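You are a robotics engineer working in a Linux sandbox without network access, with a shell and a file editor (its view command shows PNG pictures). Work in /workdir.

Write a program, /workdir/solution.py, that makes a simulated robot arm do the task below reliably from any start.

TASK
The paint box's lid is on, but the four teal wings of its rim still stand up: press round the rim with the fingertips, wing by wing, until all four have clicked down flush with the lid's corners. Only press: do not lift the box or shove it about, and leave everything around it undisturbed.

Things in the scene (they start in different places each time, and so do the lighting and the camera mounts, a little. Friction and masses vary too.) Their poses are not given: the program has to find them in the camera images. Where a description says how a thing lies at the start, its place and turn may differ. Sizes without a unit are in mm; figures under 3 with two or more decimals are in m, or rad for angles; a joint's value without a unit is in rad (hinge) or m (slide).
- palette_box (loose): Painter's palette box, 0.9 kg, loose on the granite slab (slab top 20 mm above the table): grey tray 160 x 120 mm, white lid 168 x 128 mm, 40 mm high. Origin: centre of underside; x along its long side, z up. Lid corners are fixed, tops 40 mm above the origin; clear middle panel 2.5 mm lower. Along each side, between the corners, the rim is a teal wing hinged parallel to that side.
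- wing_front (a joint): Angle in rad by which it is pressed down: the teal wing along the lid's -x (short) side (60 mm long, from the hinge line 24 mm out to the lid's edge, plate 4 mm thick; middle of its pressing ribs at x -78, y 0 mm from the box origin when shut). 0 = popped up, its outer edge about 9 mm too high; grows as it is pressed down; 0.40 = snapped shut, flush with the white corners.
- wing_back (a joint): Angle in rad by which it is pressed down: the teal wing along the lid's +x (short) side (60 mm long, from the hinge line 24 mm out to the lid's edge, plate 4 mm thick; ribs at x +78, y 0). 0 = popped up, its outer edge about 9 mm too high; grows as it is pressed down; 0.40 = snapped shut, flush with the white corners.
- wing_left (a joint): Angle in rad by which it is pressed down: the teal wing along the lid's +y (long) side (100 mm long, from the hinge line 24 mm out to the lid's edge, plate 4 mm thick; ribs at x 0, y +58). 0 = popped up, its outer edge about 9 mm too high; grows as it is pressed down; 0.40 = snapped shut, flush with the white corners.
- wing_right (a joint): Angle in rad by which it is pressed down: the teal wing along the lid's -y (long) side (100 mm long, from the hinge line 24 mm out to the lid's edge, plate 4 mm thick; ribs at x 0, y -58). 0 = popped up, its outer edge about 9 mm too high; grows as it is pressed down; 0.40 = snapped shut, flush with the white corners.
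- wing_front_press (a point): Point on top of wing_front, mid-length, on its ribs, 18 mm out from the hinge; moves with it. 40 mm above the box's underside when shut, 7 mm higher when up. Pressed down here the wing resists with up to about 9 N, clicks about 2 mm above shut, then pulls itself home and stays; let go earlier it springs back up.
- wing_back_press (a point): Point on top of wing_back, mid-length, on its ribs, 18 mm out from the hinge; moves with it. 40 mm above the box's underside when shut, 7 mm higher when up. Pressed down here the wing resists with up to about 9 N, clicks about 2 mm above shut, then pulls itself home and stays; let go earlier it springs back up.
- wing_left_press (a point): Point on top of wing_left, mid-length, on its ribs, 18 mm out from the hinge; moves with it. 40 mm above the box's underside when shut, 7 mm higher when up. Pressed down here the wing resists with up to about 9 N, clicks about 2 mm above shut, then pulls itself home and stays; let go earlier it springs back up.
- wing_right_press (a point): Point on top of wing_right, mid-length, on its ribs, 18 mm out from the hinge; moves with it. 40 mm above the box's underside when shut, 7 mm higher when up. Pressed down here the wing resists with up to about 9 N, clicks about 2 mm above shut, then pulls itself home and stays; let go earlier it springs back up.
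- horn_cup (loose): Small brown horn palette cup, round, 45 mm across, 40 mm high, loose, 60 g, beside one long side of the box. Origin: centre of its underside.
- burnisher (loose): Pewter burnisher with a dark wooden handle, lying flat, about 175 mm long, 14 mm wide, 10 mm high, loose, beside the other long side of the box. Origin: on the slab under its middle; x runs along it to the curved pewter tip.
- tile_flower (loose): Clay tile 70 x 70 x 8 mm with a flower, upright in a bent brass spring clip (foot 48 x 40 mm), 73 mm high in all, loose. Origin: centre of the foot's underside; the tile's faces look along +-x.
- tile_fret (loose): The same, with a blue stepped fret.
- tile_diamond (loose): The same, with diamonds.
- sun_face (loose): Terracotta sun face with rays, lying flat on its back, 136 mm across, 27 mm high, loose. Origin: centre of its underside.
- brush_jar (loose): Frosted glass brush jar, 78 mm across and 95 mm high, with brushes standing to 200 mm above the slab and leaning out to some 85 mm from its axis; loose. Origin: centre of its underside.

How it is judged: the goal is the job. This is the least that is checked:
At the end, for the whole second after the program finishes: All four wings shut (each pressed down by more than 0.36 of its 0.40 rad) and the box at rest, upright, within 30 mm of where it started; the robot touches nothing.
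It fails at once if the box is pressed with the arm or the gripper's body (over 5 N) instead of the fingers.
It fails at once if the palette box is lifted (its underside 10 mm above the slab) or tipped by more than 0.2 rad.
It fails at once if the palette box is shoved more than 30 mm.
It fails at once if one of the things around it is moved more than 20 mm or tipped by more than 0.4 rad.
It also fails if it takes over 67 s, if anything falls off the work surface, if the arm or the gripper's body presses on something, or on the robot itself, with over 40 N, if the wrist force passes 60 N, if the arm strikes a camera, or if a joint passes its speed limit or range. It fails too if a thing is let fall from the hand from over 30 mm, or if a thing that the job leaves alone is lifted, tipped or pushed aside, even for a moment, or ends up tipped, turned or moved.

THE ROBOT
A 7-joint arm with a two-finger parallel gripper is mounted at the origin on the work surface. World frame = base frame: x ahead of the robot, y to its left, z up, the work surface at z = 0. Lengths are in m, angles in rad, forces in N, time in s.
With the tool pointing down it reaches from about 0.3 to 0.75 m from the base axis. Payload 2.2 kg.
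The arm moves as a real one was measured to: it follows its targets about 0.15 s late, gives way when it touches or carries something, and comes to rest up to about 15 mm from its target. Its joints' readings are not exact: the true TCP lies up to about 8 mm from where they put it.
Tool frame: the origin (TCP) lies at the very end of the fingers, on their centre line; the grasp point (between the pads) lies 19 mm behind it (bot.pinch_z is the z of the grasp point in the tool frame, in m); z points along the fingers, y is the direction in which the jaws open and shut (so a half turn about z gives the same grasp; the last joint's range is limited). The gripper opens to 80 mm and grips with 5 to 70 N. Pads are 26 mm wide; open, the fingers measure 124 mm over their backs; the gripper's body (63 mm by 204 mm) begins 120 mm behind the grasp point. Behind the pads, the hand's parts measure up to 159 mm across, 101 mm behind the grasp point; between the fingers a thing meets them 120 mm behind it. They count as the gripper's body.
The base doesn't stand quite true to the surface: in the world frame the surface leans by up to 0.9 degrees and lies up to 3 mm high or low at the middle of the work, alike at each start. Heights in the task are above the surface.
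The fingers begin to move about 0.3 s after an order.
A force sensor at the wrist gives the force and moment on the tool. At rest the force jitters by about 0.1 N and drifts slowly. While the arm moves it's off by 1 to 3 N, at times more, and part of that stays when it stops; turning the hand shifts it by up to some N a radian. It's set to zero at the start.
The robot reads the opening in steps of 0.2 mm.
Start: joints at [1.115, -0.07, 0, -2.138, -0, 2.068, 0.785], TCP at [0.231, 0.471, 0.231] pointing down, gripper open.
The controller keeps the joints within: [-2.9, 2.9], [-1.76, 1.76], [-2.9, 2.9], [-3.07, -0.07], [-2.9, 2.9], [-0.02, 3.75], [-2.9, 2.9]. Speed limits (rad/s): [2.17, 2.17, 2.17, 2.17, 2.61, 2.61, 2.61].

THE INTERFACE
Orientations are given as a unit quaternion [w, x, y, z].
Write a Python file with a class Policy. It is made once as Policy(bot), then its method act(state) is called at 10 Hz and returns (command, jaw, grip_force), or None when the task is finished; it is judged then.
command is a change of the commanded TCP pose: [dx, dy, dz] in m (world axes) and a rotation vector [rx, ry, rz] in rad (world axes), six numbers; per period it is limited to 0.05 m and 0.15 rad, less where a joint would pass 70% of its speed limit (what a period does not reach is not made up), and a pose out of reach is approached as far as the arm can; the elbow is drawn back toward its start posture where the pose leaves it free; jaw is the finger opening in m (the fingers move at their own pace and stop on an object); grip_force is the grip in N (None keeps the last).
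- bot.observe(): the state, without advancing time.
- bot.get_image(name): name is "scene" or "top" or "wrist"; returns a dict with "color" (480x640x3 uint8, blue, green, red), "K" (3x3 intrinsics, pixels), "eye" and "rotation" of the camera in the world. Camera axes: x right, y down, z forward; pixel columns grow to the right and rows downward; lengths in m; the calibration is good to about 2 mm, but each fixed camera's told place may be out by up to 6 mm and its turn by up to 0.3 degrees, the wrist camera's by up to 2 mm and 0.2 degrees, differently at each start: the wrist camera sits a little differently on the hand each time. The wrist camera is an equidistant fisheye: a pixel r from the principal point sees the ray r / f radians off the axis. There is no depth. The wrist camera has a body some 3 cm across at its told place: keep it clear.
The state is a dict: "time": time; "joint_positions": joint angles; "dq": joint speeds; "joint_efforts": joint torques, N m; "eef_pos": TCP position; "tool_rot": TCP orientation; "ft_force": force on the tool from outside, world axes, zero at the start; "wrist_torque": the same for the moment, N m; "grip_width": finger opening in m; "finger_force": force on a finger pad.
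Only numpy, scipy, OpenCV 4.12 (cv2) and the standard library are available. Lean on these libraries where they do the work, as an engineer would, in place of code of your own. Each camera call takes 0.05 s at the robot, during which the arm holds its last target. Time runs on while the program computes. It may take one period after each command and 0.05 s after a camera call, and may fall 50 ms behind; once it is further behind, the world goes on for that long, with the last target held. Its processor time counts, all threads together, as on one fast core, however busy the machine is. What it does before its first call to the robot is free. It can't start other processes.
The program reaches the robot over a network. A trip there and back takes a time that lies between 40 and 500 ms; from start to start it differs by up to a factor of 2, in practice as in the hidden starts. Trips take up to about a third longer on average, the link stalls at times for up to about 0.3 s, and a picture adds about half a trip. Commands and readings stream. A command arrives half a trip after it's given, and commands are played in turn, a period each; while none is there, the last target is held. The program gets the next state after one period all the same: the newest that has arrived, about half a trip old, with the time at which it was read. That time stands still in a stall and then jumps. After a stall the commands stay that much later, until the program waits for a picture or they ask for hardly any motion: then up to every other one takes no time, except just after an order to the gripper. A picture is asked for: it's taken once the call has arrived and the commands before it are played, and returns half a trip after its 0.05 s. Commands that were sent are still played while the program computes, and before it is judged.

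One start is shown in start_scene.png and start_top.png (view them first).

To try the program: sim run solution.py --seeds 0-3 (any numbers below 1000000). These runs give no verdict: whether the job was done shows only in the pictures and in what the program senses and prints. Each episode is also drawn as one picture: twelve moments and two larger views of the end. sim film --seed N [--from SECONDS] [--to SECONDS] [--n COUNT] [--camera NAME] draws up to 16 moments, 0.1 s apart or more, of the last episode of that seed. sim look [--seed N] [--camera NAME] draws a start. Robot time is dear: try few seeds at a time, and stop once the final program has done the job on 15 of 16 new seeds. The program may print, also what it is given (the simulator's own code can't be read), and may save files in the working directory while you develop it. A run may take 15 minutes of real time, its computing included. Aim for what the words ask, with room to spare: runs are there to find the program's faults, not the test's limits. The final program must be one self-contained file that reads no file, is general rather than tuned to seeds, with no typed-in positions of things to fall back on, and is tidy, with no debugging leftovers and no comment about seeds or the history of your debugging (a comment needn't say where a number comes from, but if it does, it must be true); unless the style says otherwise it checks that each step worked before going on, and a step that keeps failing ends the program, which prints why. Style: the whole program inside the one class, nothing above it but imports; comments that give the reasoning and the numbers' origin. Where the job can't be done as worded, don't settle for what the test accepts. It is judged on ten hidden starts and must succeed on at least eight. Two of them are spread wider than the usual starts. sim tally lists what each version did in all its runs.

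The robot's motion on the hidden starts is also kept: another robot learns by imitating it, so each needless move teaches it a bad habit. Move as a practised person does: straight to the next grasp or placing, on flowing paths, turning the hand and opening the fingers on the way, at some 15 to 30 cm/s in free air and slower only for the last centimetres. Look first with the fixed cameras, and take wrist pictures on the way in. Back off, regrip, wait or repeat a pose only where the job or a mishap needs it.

View /workdir/start_scene.png

View /workdir/start_top.png

```bash
cd /workdir; ls -la; sim --help; sim run --help; sim look --help; sim film --help; nproc
```

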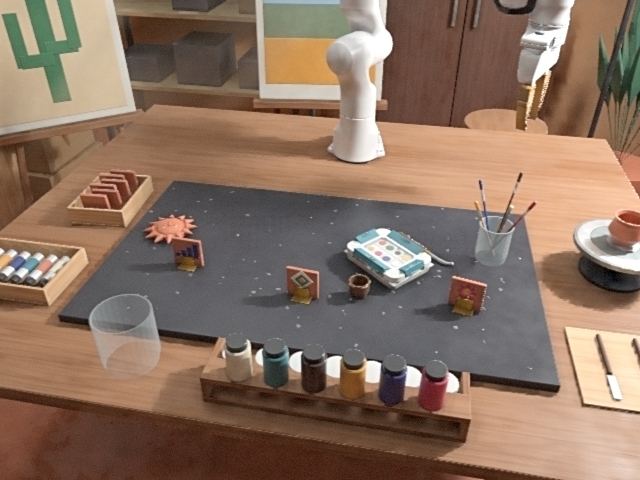

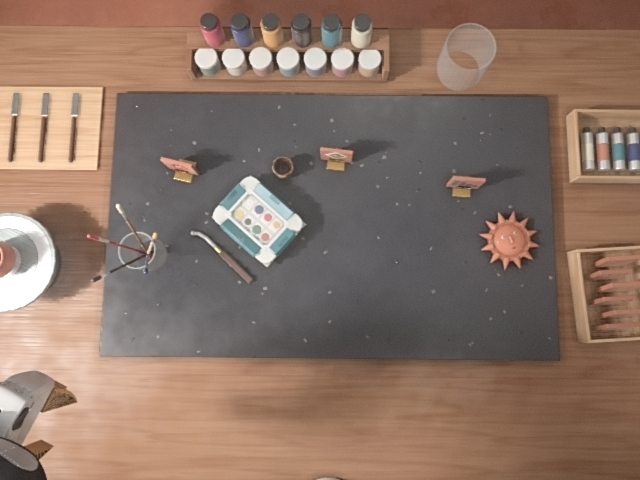

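```text
total 820
drwxr-xr-x  3 agent agent   4096 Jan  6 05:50 .
drwxr-xr-x 23 root  root    4096 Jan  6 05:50 ..
drwxr-xr-x  2 agent agent   4096 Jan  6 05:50 pics
-rw-r--r--  1 agent agent 445685 Jan  1  1970 start_scene.png
-rw-r--r--  1 agent agent 380624 Jan  1  1970 start_top.png
usage: sim [-h] {run,look,film,tally} ...

positional arguments:
  {run,look,film,tally}

options:
  -h, --help            show this help message and exit
usage: sim run [-h] [--seeds SEEDS] [--film] program

positional arguments:
  program

options:
  -h, --help     show this help message and exit
  --seeds SEEDS
  --film
usage: sim look [-h] [--seed SEED] [--camera CAMERA]

options:
  -h, --help       show this help message and exit
  --seed SEED
  --camera CAMERA
usage: sim film [-h] [--seed SEED] [--from START] [--to STOP] [--n N]
                [--camera CAMERA]

options:
  -h, --help       show this help message and exit
  --seed SEED
  --from START
  --to STOP
  --n N
  --camera CAMERA
4
```

```bash
cd /workdir; for s in 1 2 3 4 5 6; do sim look --seed $s --camera top; done; sim look --seed 1 --camera wrist; ls pics; python3 -c "import cv2,scipy;print(cv2.__version__,scipy.__version__)"
```

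```text
picture: /workdir/pics/look_1.png
picture: /workdir/pics/look_2.png
picture: /workdir/pics/look_3.png
picture: /workdir/pics/look_4.png
picture: /workdir/pics/look_5.png
picture: /workdir/pics/look_6.png
picture: /workdir/pics/look_7.png
look_1.png
look_2.png
look_3.png
look_4.png
look_5.png
look_6.png
look_7.png
4.12.0 1.16.1
```

```bash
cd /workdir; python3 -c "
import cv2,numpy as np
I=[cv2.imread(f'pics/look_{i}.png') for i in range(1,8)]
print([i.shape for i in I])
cv2.imwrite('m.png',np.vstack([np.hstack(I[0:3]),np.hstack(I[3:6])]))"
```

View /workdir/m.png

View /workdir/pics/look_7.png

```text
[(480, 640, 3), (480, 640, 3), (480, 640, 3), (480, 640, 3), (480, 640, 3), (480, 640, 3), (480, 640, 3)]
```

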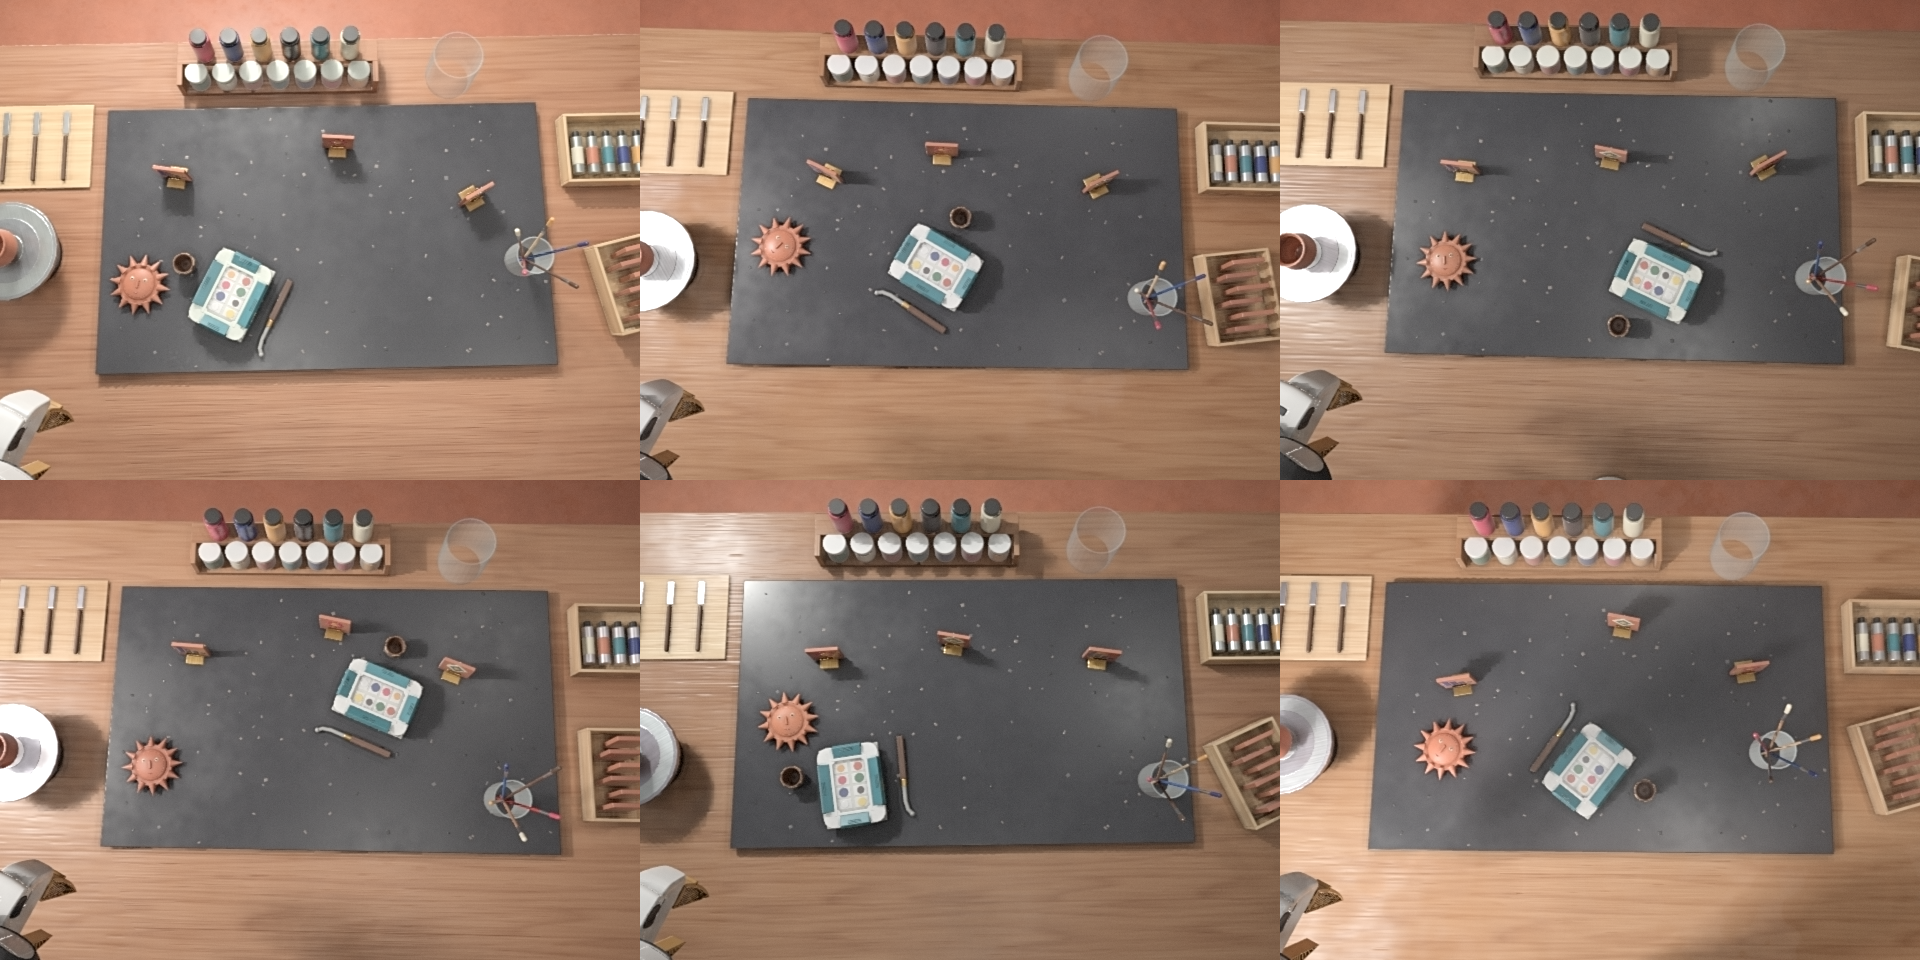

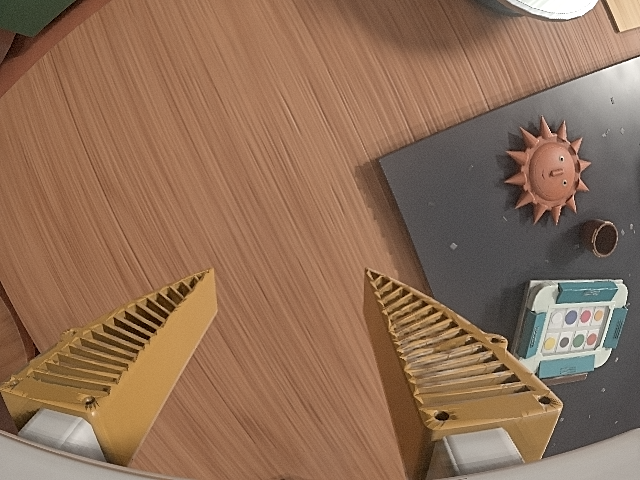

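```bash
cd /workdir; mkdir -p data; cat > probe0.py <<'E'
import pickle,glob,numpy as np
class Policy:
    def __init__(s,bot): s.bot=bot
    def act(s,st):
        d={'state':st}
        for n in ('top','scene','wrist'):
            d[n]=s.bot.get_image(n); print(n,s.bot.observe()['time'],d[n]['K'].tolist() ,d[n]['eye'],d[n]['rotation'])
        print(st, s.bot.pinch_z)
        pickle.dump(d,open('/workdir/data/start%02d.pkl'%len(glob.glob('/workdir/data/start*')),'wb'))
E
sim run probe0.py --seeds 0; ls data
```

```text
seed 0: ran (1.99 s)
  peaks (forces smoothed over 0.04 s; joint_speed as a share of its limit): {'wrist_N': 0.04, 'joint_speed': 0.0}
  printed:
    top 0.1583 [[546.3342479112695, 0.0, 329.72088409507734], [0.0, 546.3342479112695, 235.46194651457205], [0.0, 0.0, 1.0]] [ 0.41788546 -0.01328103  1.20456428] [ 0.05589553 -0.70228724  0.7073047  -0.05820984]
    scene 0.4 [[553.4448696765885, 0.0, 323.1674987593554], [0.0, 553.4448696765885, 236.5362329466742], [0.0, 0.0, 1.0]] [1.63376457 0.20971378 0.82971915] [-0.29178508  0.56095517  0.68898183 -0.35425246]
    wrist 0.6417 [[371.64829954431775, 0.0, 317.1604744098416], [0.0, 371.64829954431775, 242.48165557214233], [0.0, 0.0, 1.0]] [0.27491875 0.5279667  0.41627482] [ 0.11939121  0.96692585 -0.22371016 -0.02745744]
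    {'time': 0.0, 'joint_positions': array([ 1.11499748e+00, -7.10851974e-02,  4.37397063e-06, -2.14053100e+00,
           -1.79474407e-07,  2.06785520e+00,  7.85004376e-01]), 'dq': array([-1.51231592e-03, -5.89756397e-04, -1.04220397e-03,  9.88788144e-05,
            9.40812071e-04,  2.80660064e-03,  3.82126843e-04]), 'joint_efforts': array([  0.17633628, -27.71783499,   0.18937723,  23.10487799,
             0.57208386,   2.52862224,   0.11325395]), 'eef_pos': array([0.23067227, 0.47054659, 0.23043175]), 'tool_rot': array([ 4.20969773e-04,  8.48580805e-01,  5.29065198e-01, -6.74754734e-04]), 'ft_force': array([0., 0., 0.]), 'wrist_torque': array([-0.00164917, -0.00106674, -0.00248061]), 'finger_force': 0.0, 'grip_width': 0.0805} -0.0189
1 run
start00.pkl
```

```bash
cd /workdir; sed -i '/print(st/d; s/; print(n.*$//' probe0.py; sim run probe0.py --seeds 1-11 | grep -v peaks; for s in $(seq 12 35); do sim look --seed $s --camera top >/dev/null; done; ls pics; python3 -c "
import cv2,numpy as np,pickle
o=[]
for i in (0,1,4):
  d=pickle.load(open(f'data/start{i:02d}.pkl','rb'))
  im=d['top']['color'];h=cv2.cvtColor(im,cv2.COLOR_BGR2HSV)
  c={0:(258,222),1:(232,294),4:(378,218)}[i]
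  o.append(cv2.resize(im[c[1]-60:c[1]+60,c[0]-60:c[0]+60],None,fx=5,fy=5,interpolation=cv2.INTER_CUBIC))
cv2.imwrite('m.png',np.hstack(o))
import glob
I=[cv2.resize(cv2.imread(f'pics/look_{i}.png'),(400,300),interpolation=cv2.INTER_AREA) for i in range(8,32)]
cv2.imwrite('m2.png',np.vstack([np.hstack(I[k:k+4]) for k in range(0,24,4)]))
"
```

View /workdir/m.png

View /workdir/m2.png

```text
seed 1: ran (1.85 s)
seed 2: ran (2.13 s)
seed 3: ran (1.87 s)
seed 4: ran (1.86 s)
seed 5: ran (2.09 s)
seed 6: ran (1.79 s)
seed 7: ran (1.89 s)
seed 8: ran (2.01 s)
seed 9: ran (1.88 s)
seed 10: ran (1.94 s)
seed 11: ran (2.02 s)
11 run
look_1.png
look_10.png
look_11.png
look_12.png
look_13.png
look_14.png
look_15.png
look_16.png
look_17.png
look_18.png
look_19.png
look_2.png
look_20.png
look_21.png
look_22.png
look_23.png
look_24.png
look_25.png
look_26.png
look_27.png
look_28.png
look_29.png
look_3.png
look_30.png
look_31.png
look_4.png
look_5.png
look_6.png
look_7.png
look_8.png
look_9.png
```

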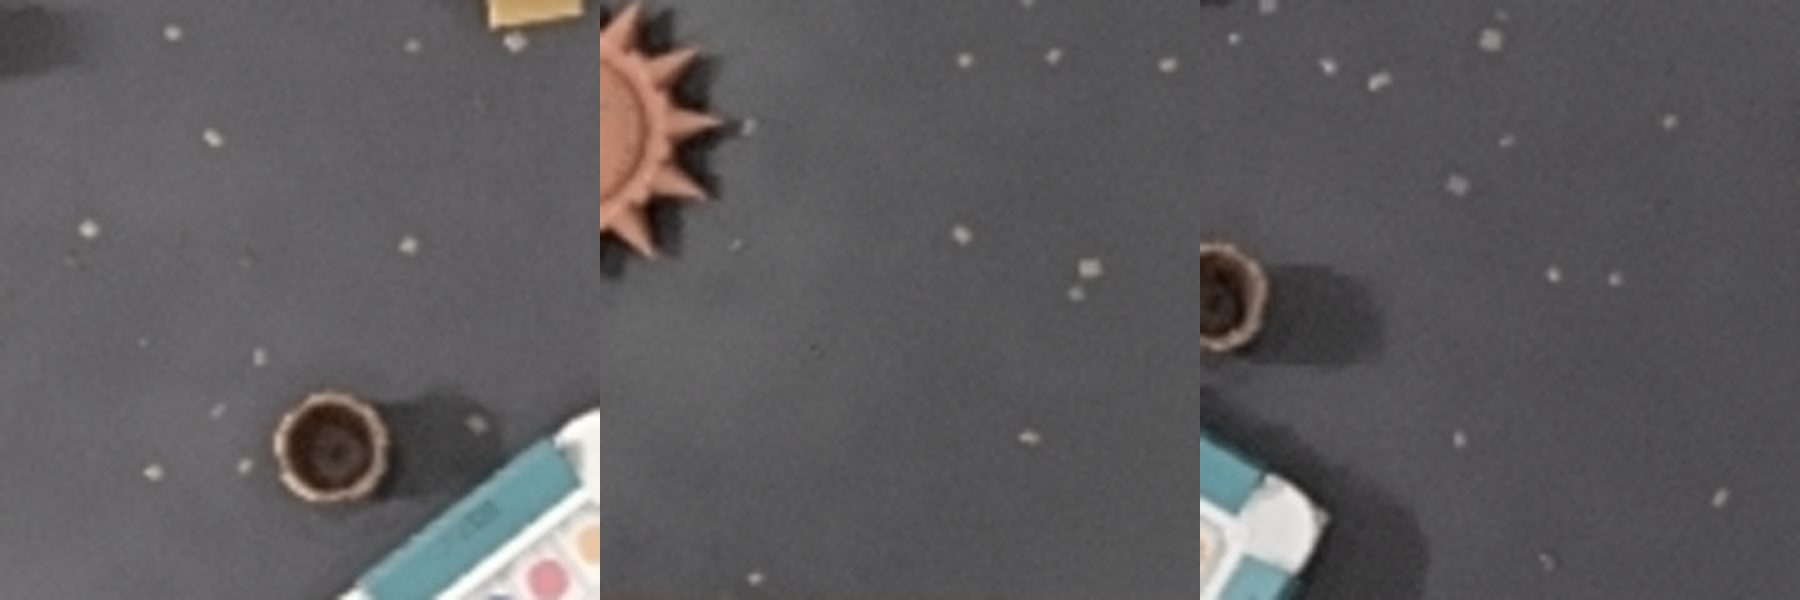

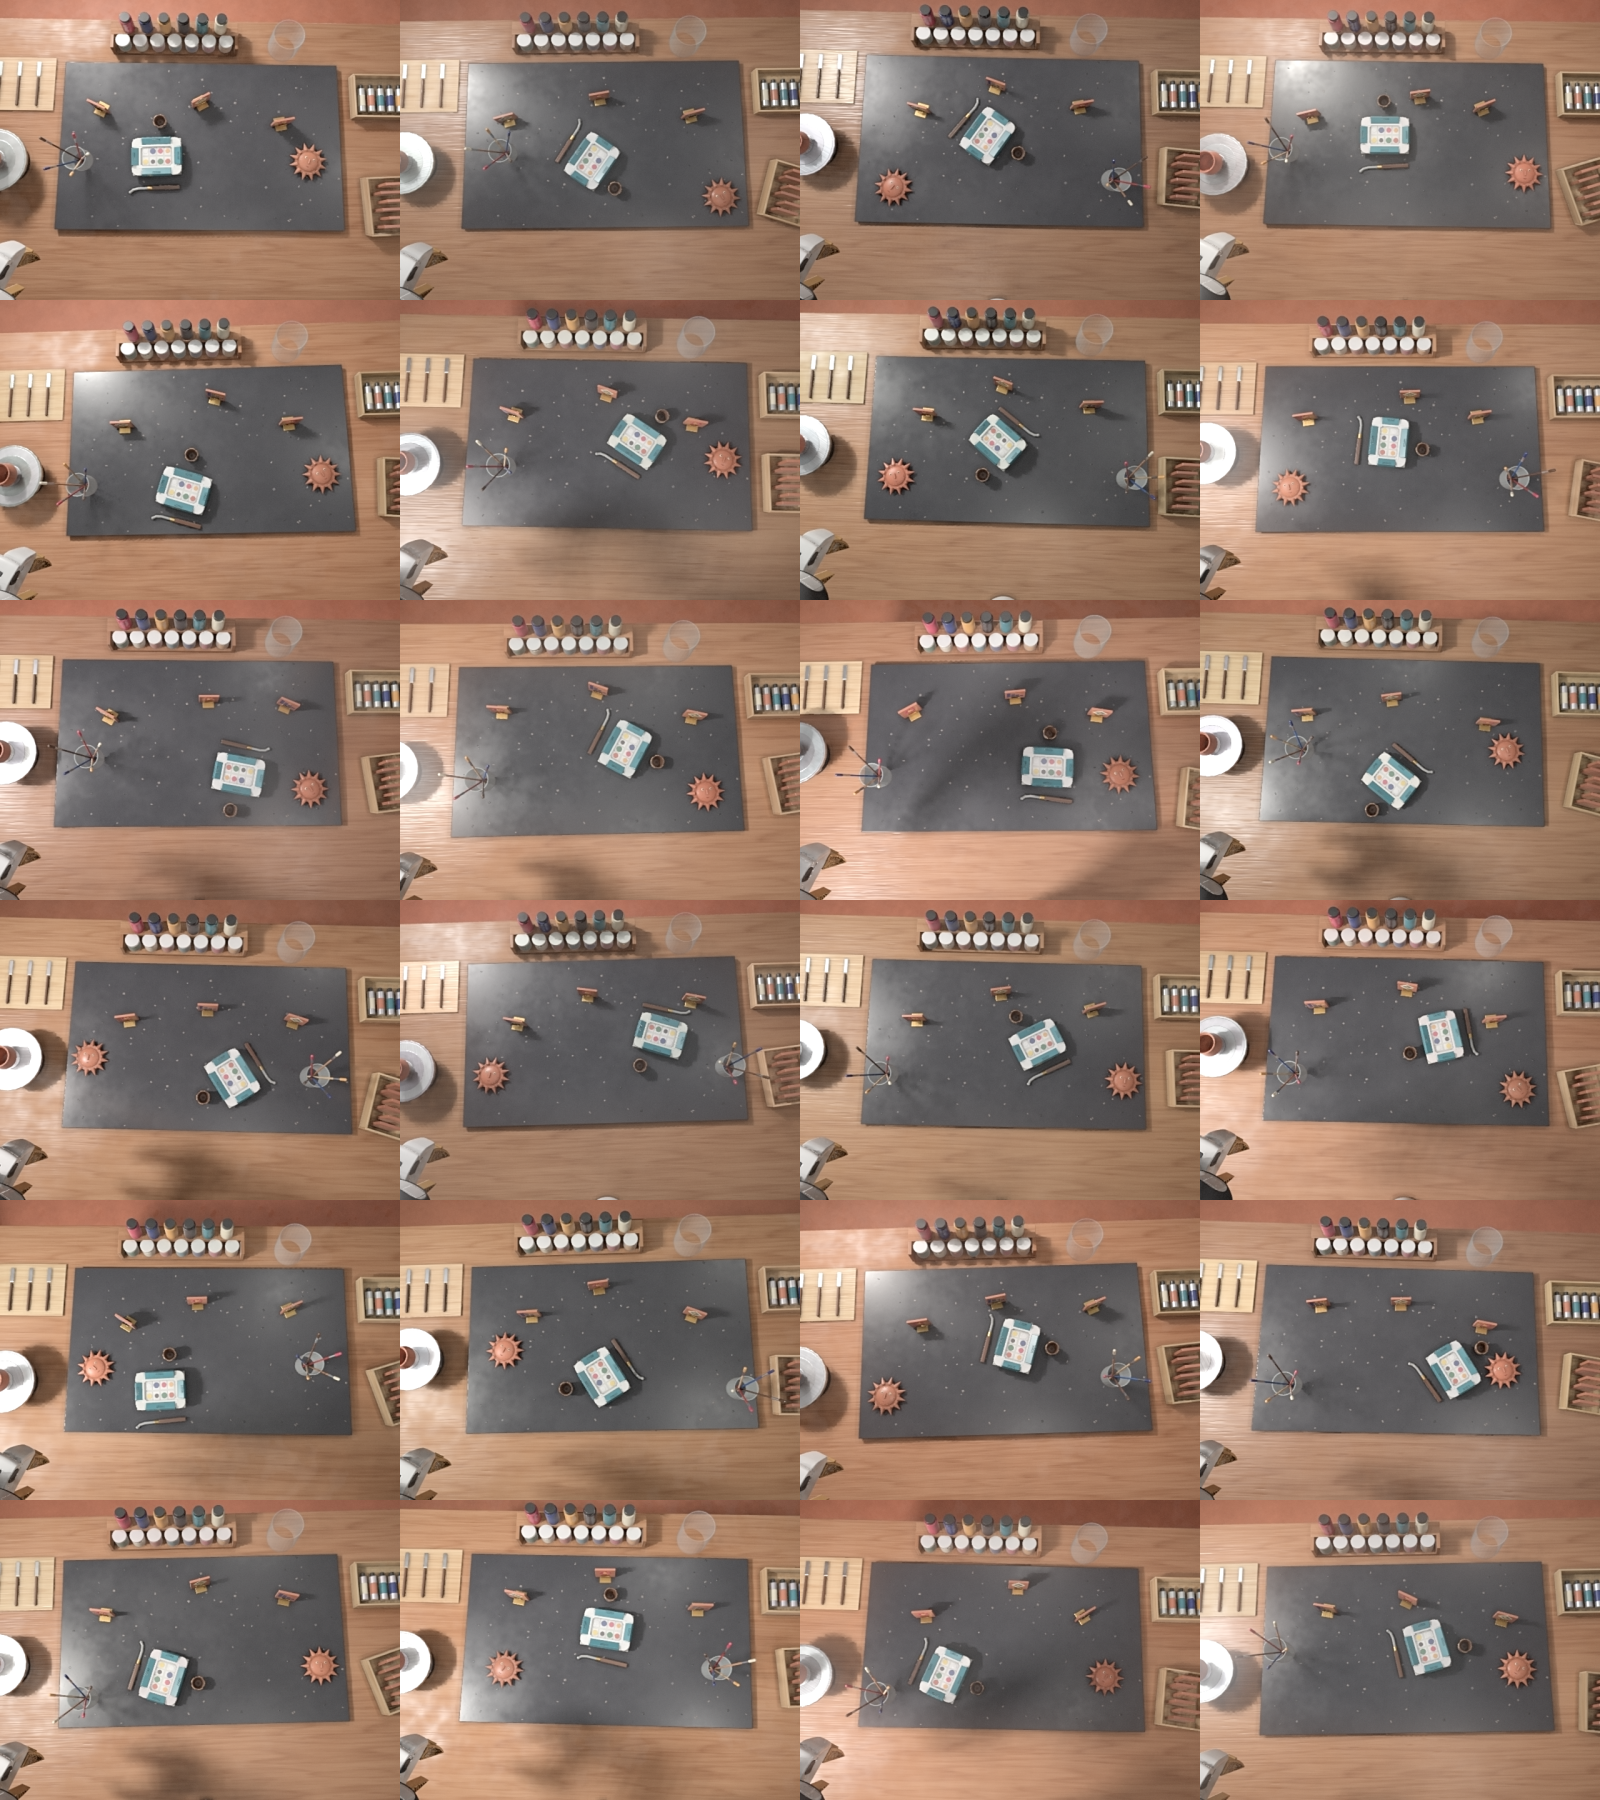

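```bash
cd /workdir; ls data; cat > u.py <<'E'
import cv2,numpy as np,pickle,glob
from scipy.spatial.transform import Rotation as Rot
def R(q): return Rot.from_quat(q,scalar_first=True).as_matrix()
def proj(c,P,fish=False):
    p=(P-c['eye'])@R(c['rotation']);K=c['K']
    if fish:
        r=np.hypot(p[...,0],p[...,1]);s=np.arctan2(r,p[...,2])/np.maximum(r,1e-9)
    else: s=1/p[...,2]
    return p[...,:2]*s[...,None]*K[0,0]+K[:2,2]
def rect(c,z,x0,x1,y0,y1,res,fish=False):
    X,Y=np.meshgrid(np.arange(x1,x0,-res),np.arange(y1,y0,-res),indexing='ij')
    uv=proj(c,np.stack([X,Y,np.full_like(X,z)],-1),fish).astype(np.float32)
    return cv2.remap(c['color'],uv,None,cv2.INTER_CUBIC)
S=[pickle.load(open(f,'rb')) for f in sorted(glob.glob('/workdir/data/start*'))]
E
python3 -c "
from u import *
o=[np.hstack([rect(d[n],0.115,0.25,0.75,-0.55,0.55,0.0012) for n in ('top','scene')]) for d in S[:4]]
cv2.imwrite('m.png',np.vstack(o))"
```

View /workdir/m.png

```text
start00.pkl
start01.pkl
start02.pkl
start03.pkl
start04.pkl
start05.pkl
start06.pkl
start07.pkl
start08.pkl
start09.pkl
start10.pkl
start11.pkl
```

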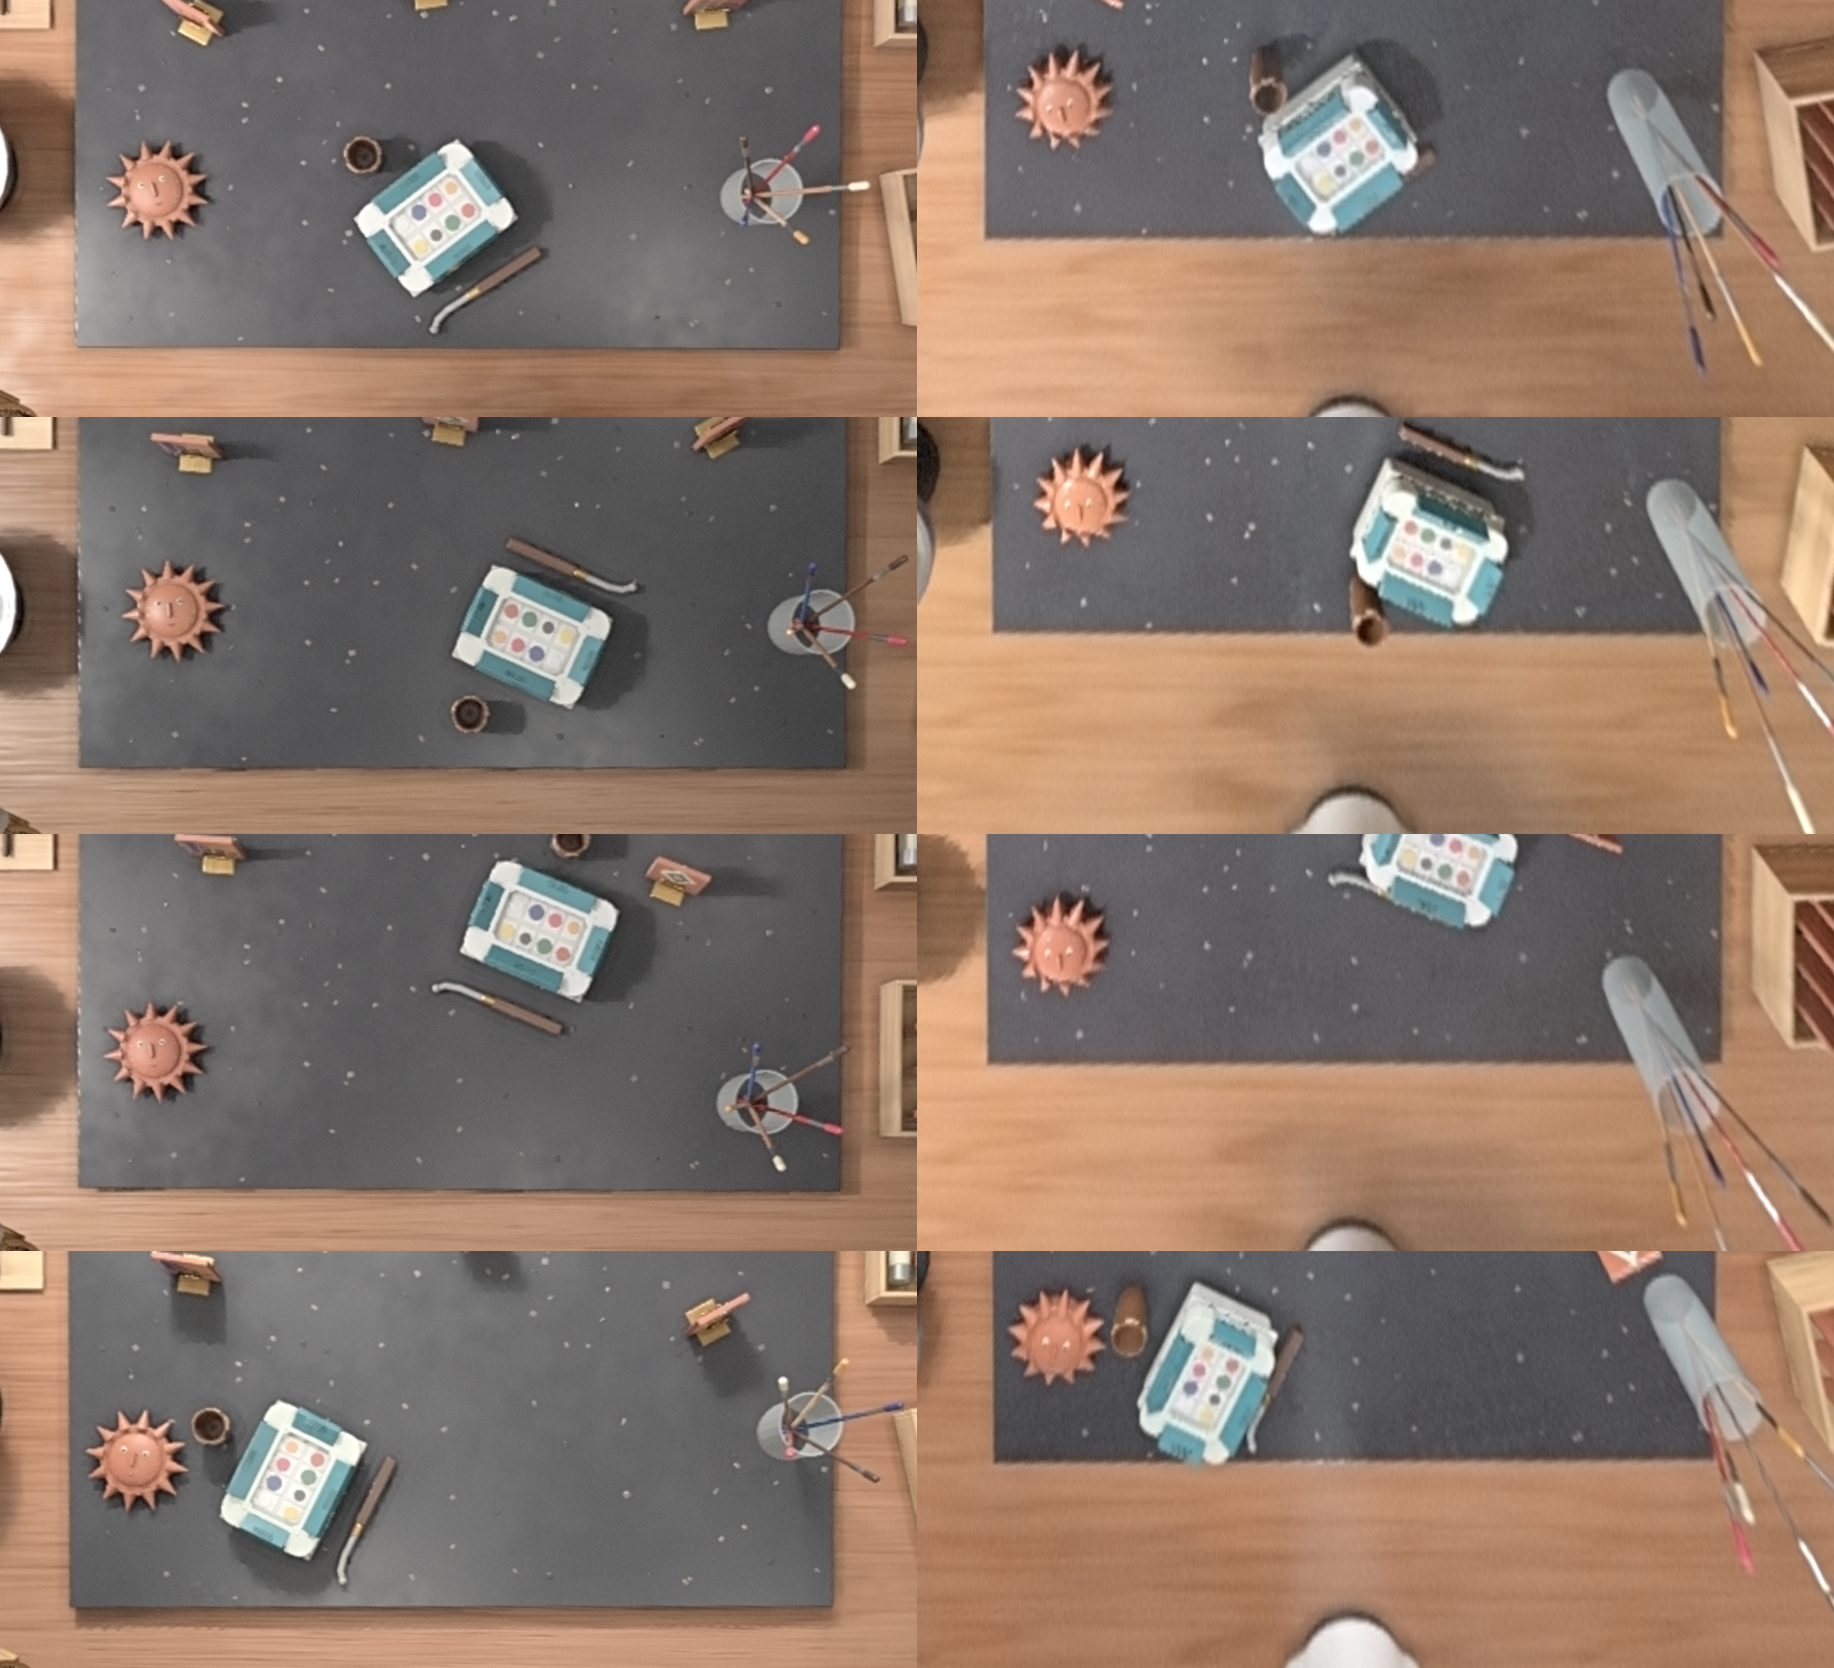

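```bash
cd /workdir; cat > probe1.py <<'E'
import pickle,time,numpy as np,cv2
from scipy.spatial.transform import Rotation as Rot
def R(q): return Rot.from_quat(q,scalar_first=True).as_matrix()
class Policy:
    def __init__(s,bot): s.bot=bot; s.g=s.run(); s.log=[]; s.im=[]; s.cmd=None
    def act(s,st):
        s.st=st
        if s.cmd is None: s.cmd=st['eef_pos'].copy()
        s.log.append((dict(st),s.cmd.copy()))
        c=next(s.g,None)
        if c is None:
            pickle.dump((s.log,s.im),open('/workdir/data/p1_%d.pkl'%(s.c[0]*1e3),'wb')); return None
        s.cmd+=c[:3]
        return c,0.0,40
    def pic(s,n='wrist'):
        c=s.bot.get_image(n); c['st']=s.bot.observe(); c['k']=len(s.log); s.im.append(c); return c
    def go(s,p,T,dy=0):
        p0=s.cmd.copy();n=int(T*10);u=np.linspace(0,1,n+1);w=np.diff(u*u*(3-2*u))
        for a in w: yield np.r_[(p-p0)*a,0,0,dy*a]
    def run(s):
        c=s.pic('top');h=cv2.cvtColor(c['color'],cv2.COLOR_BGR2HSV)
        m=cv2.inRange(h,(80,60,70),(102,255,255));m=cv2.morphologyEx(m,cv2.MORPH_OPEN,np.ones((3,3)))
        n,l=cv2.connectedComponents(cv2.dilate(m,np.ones((21,21))));l=l*(m>0)
        k=np.argmax(np.bincount(l.ravel())[1:])+1;v,u=np.nonzero(l==k)
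        d=np.c_[u,v,u*0+1]@np.linalg.inv(c['K']).T@R(c['rotation']).T
        P=c['eye']+d*((0.064-c['eye'][2])/d[:,2])[:,None]
        (x,y),(w,hh),a=cv2.minAreaRect((P[:,:2]*1000).astype(np.float32));a=np.radians(a)+(np.pi/2 if w<hh else 0)
        print(x,y,w,hh,a);s.c=C=np.array([x,y])/1000
        ex=np.array([np.cos(a),np.sin(a)]);ey=np.array([-ex[1],ex[0]])
        pts=[C+.076*ex,C+.056*ey,C-.076*ex,C-.056*ey]
        yield from s.go(np.r_[pts[0],0.14],2.2)
        s.pic()
        for i,p in enumerate(pts):
            yield from s.go(np.r_[p,0.09],1.0)
            for _ in range(5): yield np.zeros(6)
            s.pic()
            e=p-s.st['eef_pos'][:2]
            yield from s.go(s.cmd+np.r_[e,0],0.3)
            f0=s.st['ft_force'][2]
            while s.st['ft_force'][2]-f0<16 and s.cmd[2]>0.02: yield np.array([0,0,-0.002,0,0,0])
            for _ in range(3): yield np.zeros(6)
            s.pic()
            yield from s.go(np.r_[s.cmd[:2],0.09],0.6)
        yield from s.go(np.r_[s.cmd[:2],0.14],0.6)
        s.pic()
E
sim run probe1.py --seeds 0; ls data pics
```

```text
seed 0: ran (30.21 s)
  peaks (forces smoothed over 0.04 s; joint_speed as a share of its limit): {'wrist_N': 25.98, 'joint_speed': 0.23}
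  printed:
    490.1065673828125 30.63605499267578 128.8683624267578 162.0311737060547 2.226103065683609
seed 0 drawn, picture: /workdir/pics/film_13_0.png
1 run
data:
p1_490.pkl
start00.pkl
start01.pkl
start02.pkl
start03.pkl
start04.pkl
start05.pkl
start06.pkl
start07.pkl
start08.pkl
start09.pkl
start10.pkl
start11.pkl

pics:
film_13_0.png
look_1.png
look_10.png
look_11.png
look_12.png
look_13.png
look_14.png
look_15.png
look_16.png
look_17.png
look_18.png
look_19.png
look_2.png
look_20.png
look_21.png
look_22.png
look_23.png
look_24.png
look_25.png
look_26.png
look_27.png
look_28.png
look_29.png
look_3.png
look_30.png
look_31.png
look_4.png
look_5.png
look_6.png
look_7.png
look_8.png
look_9.png
```

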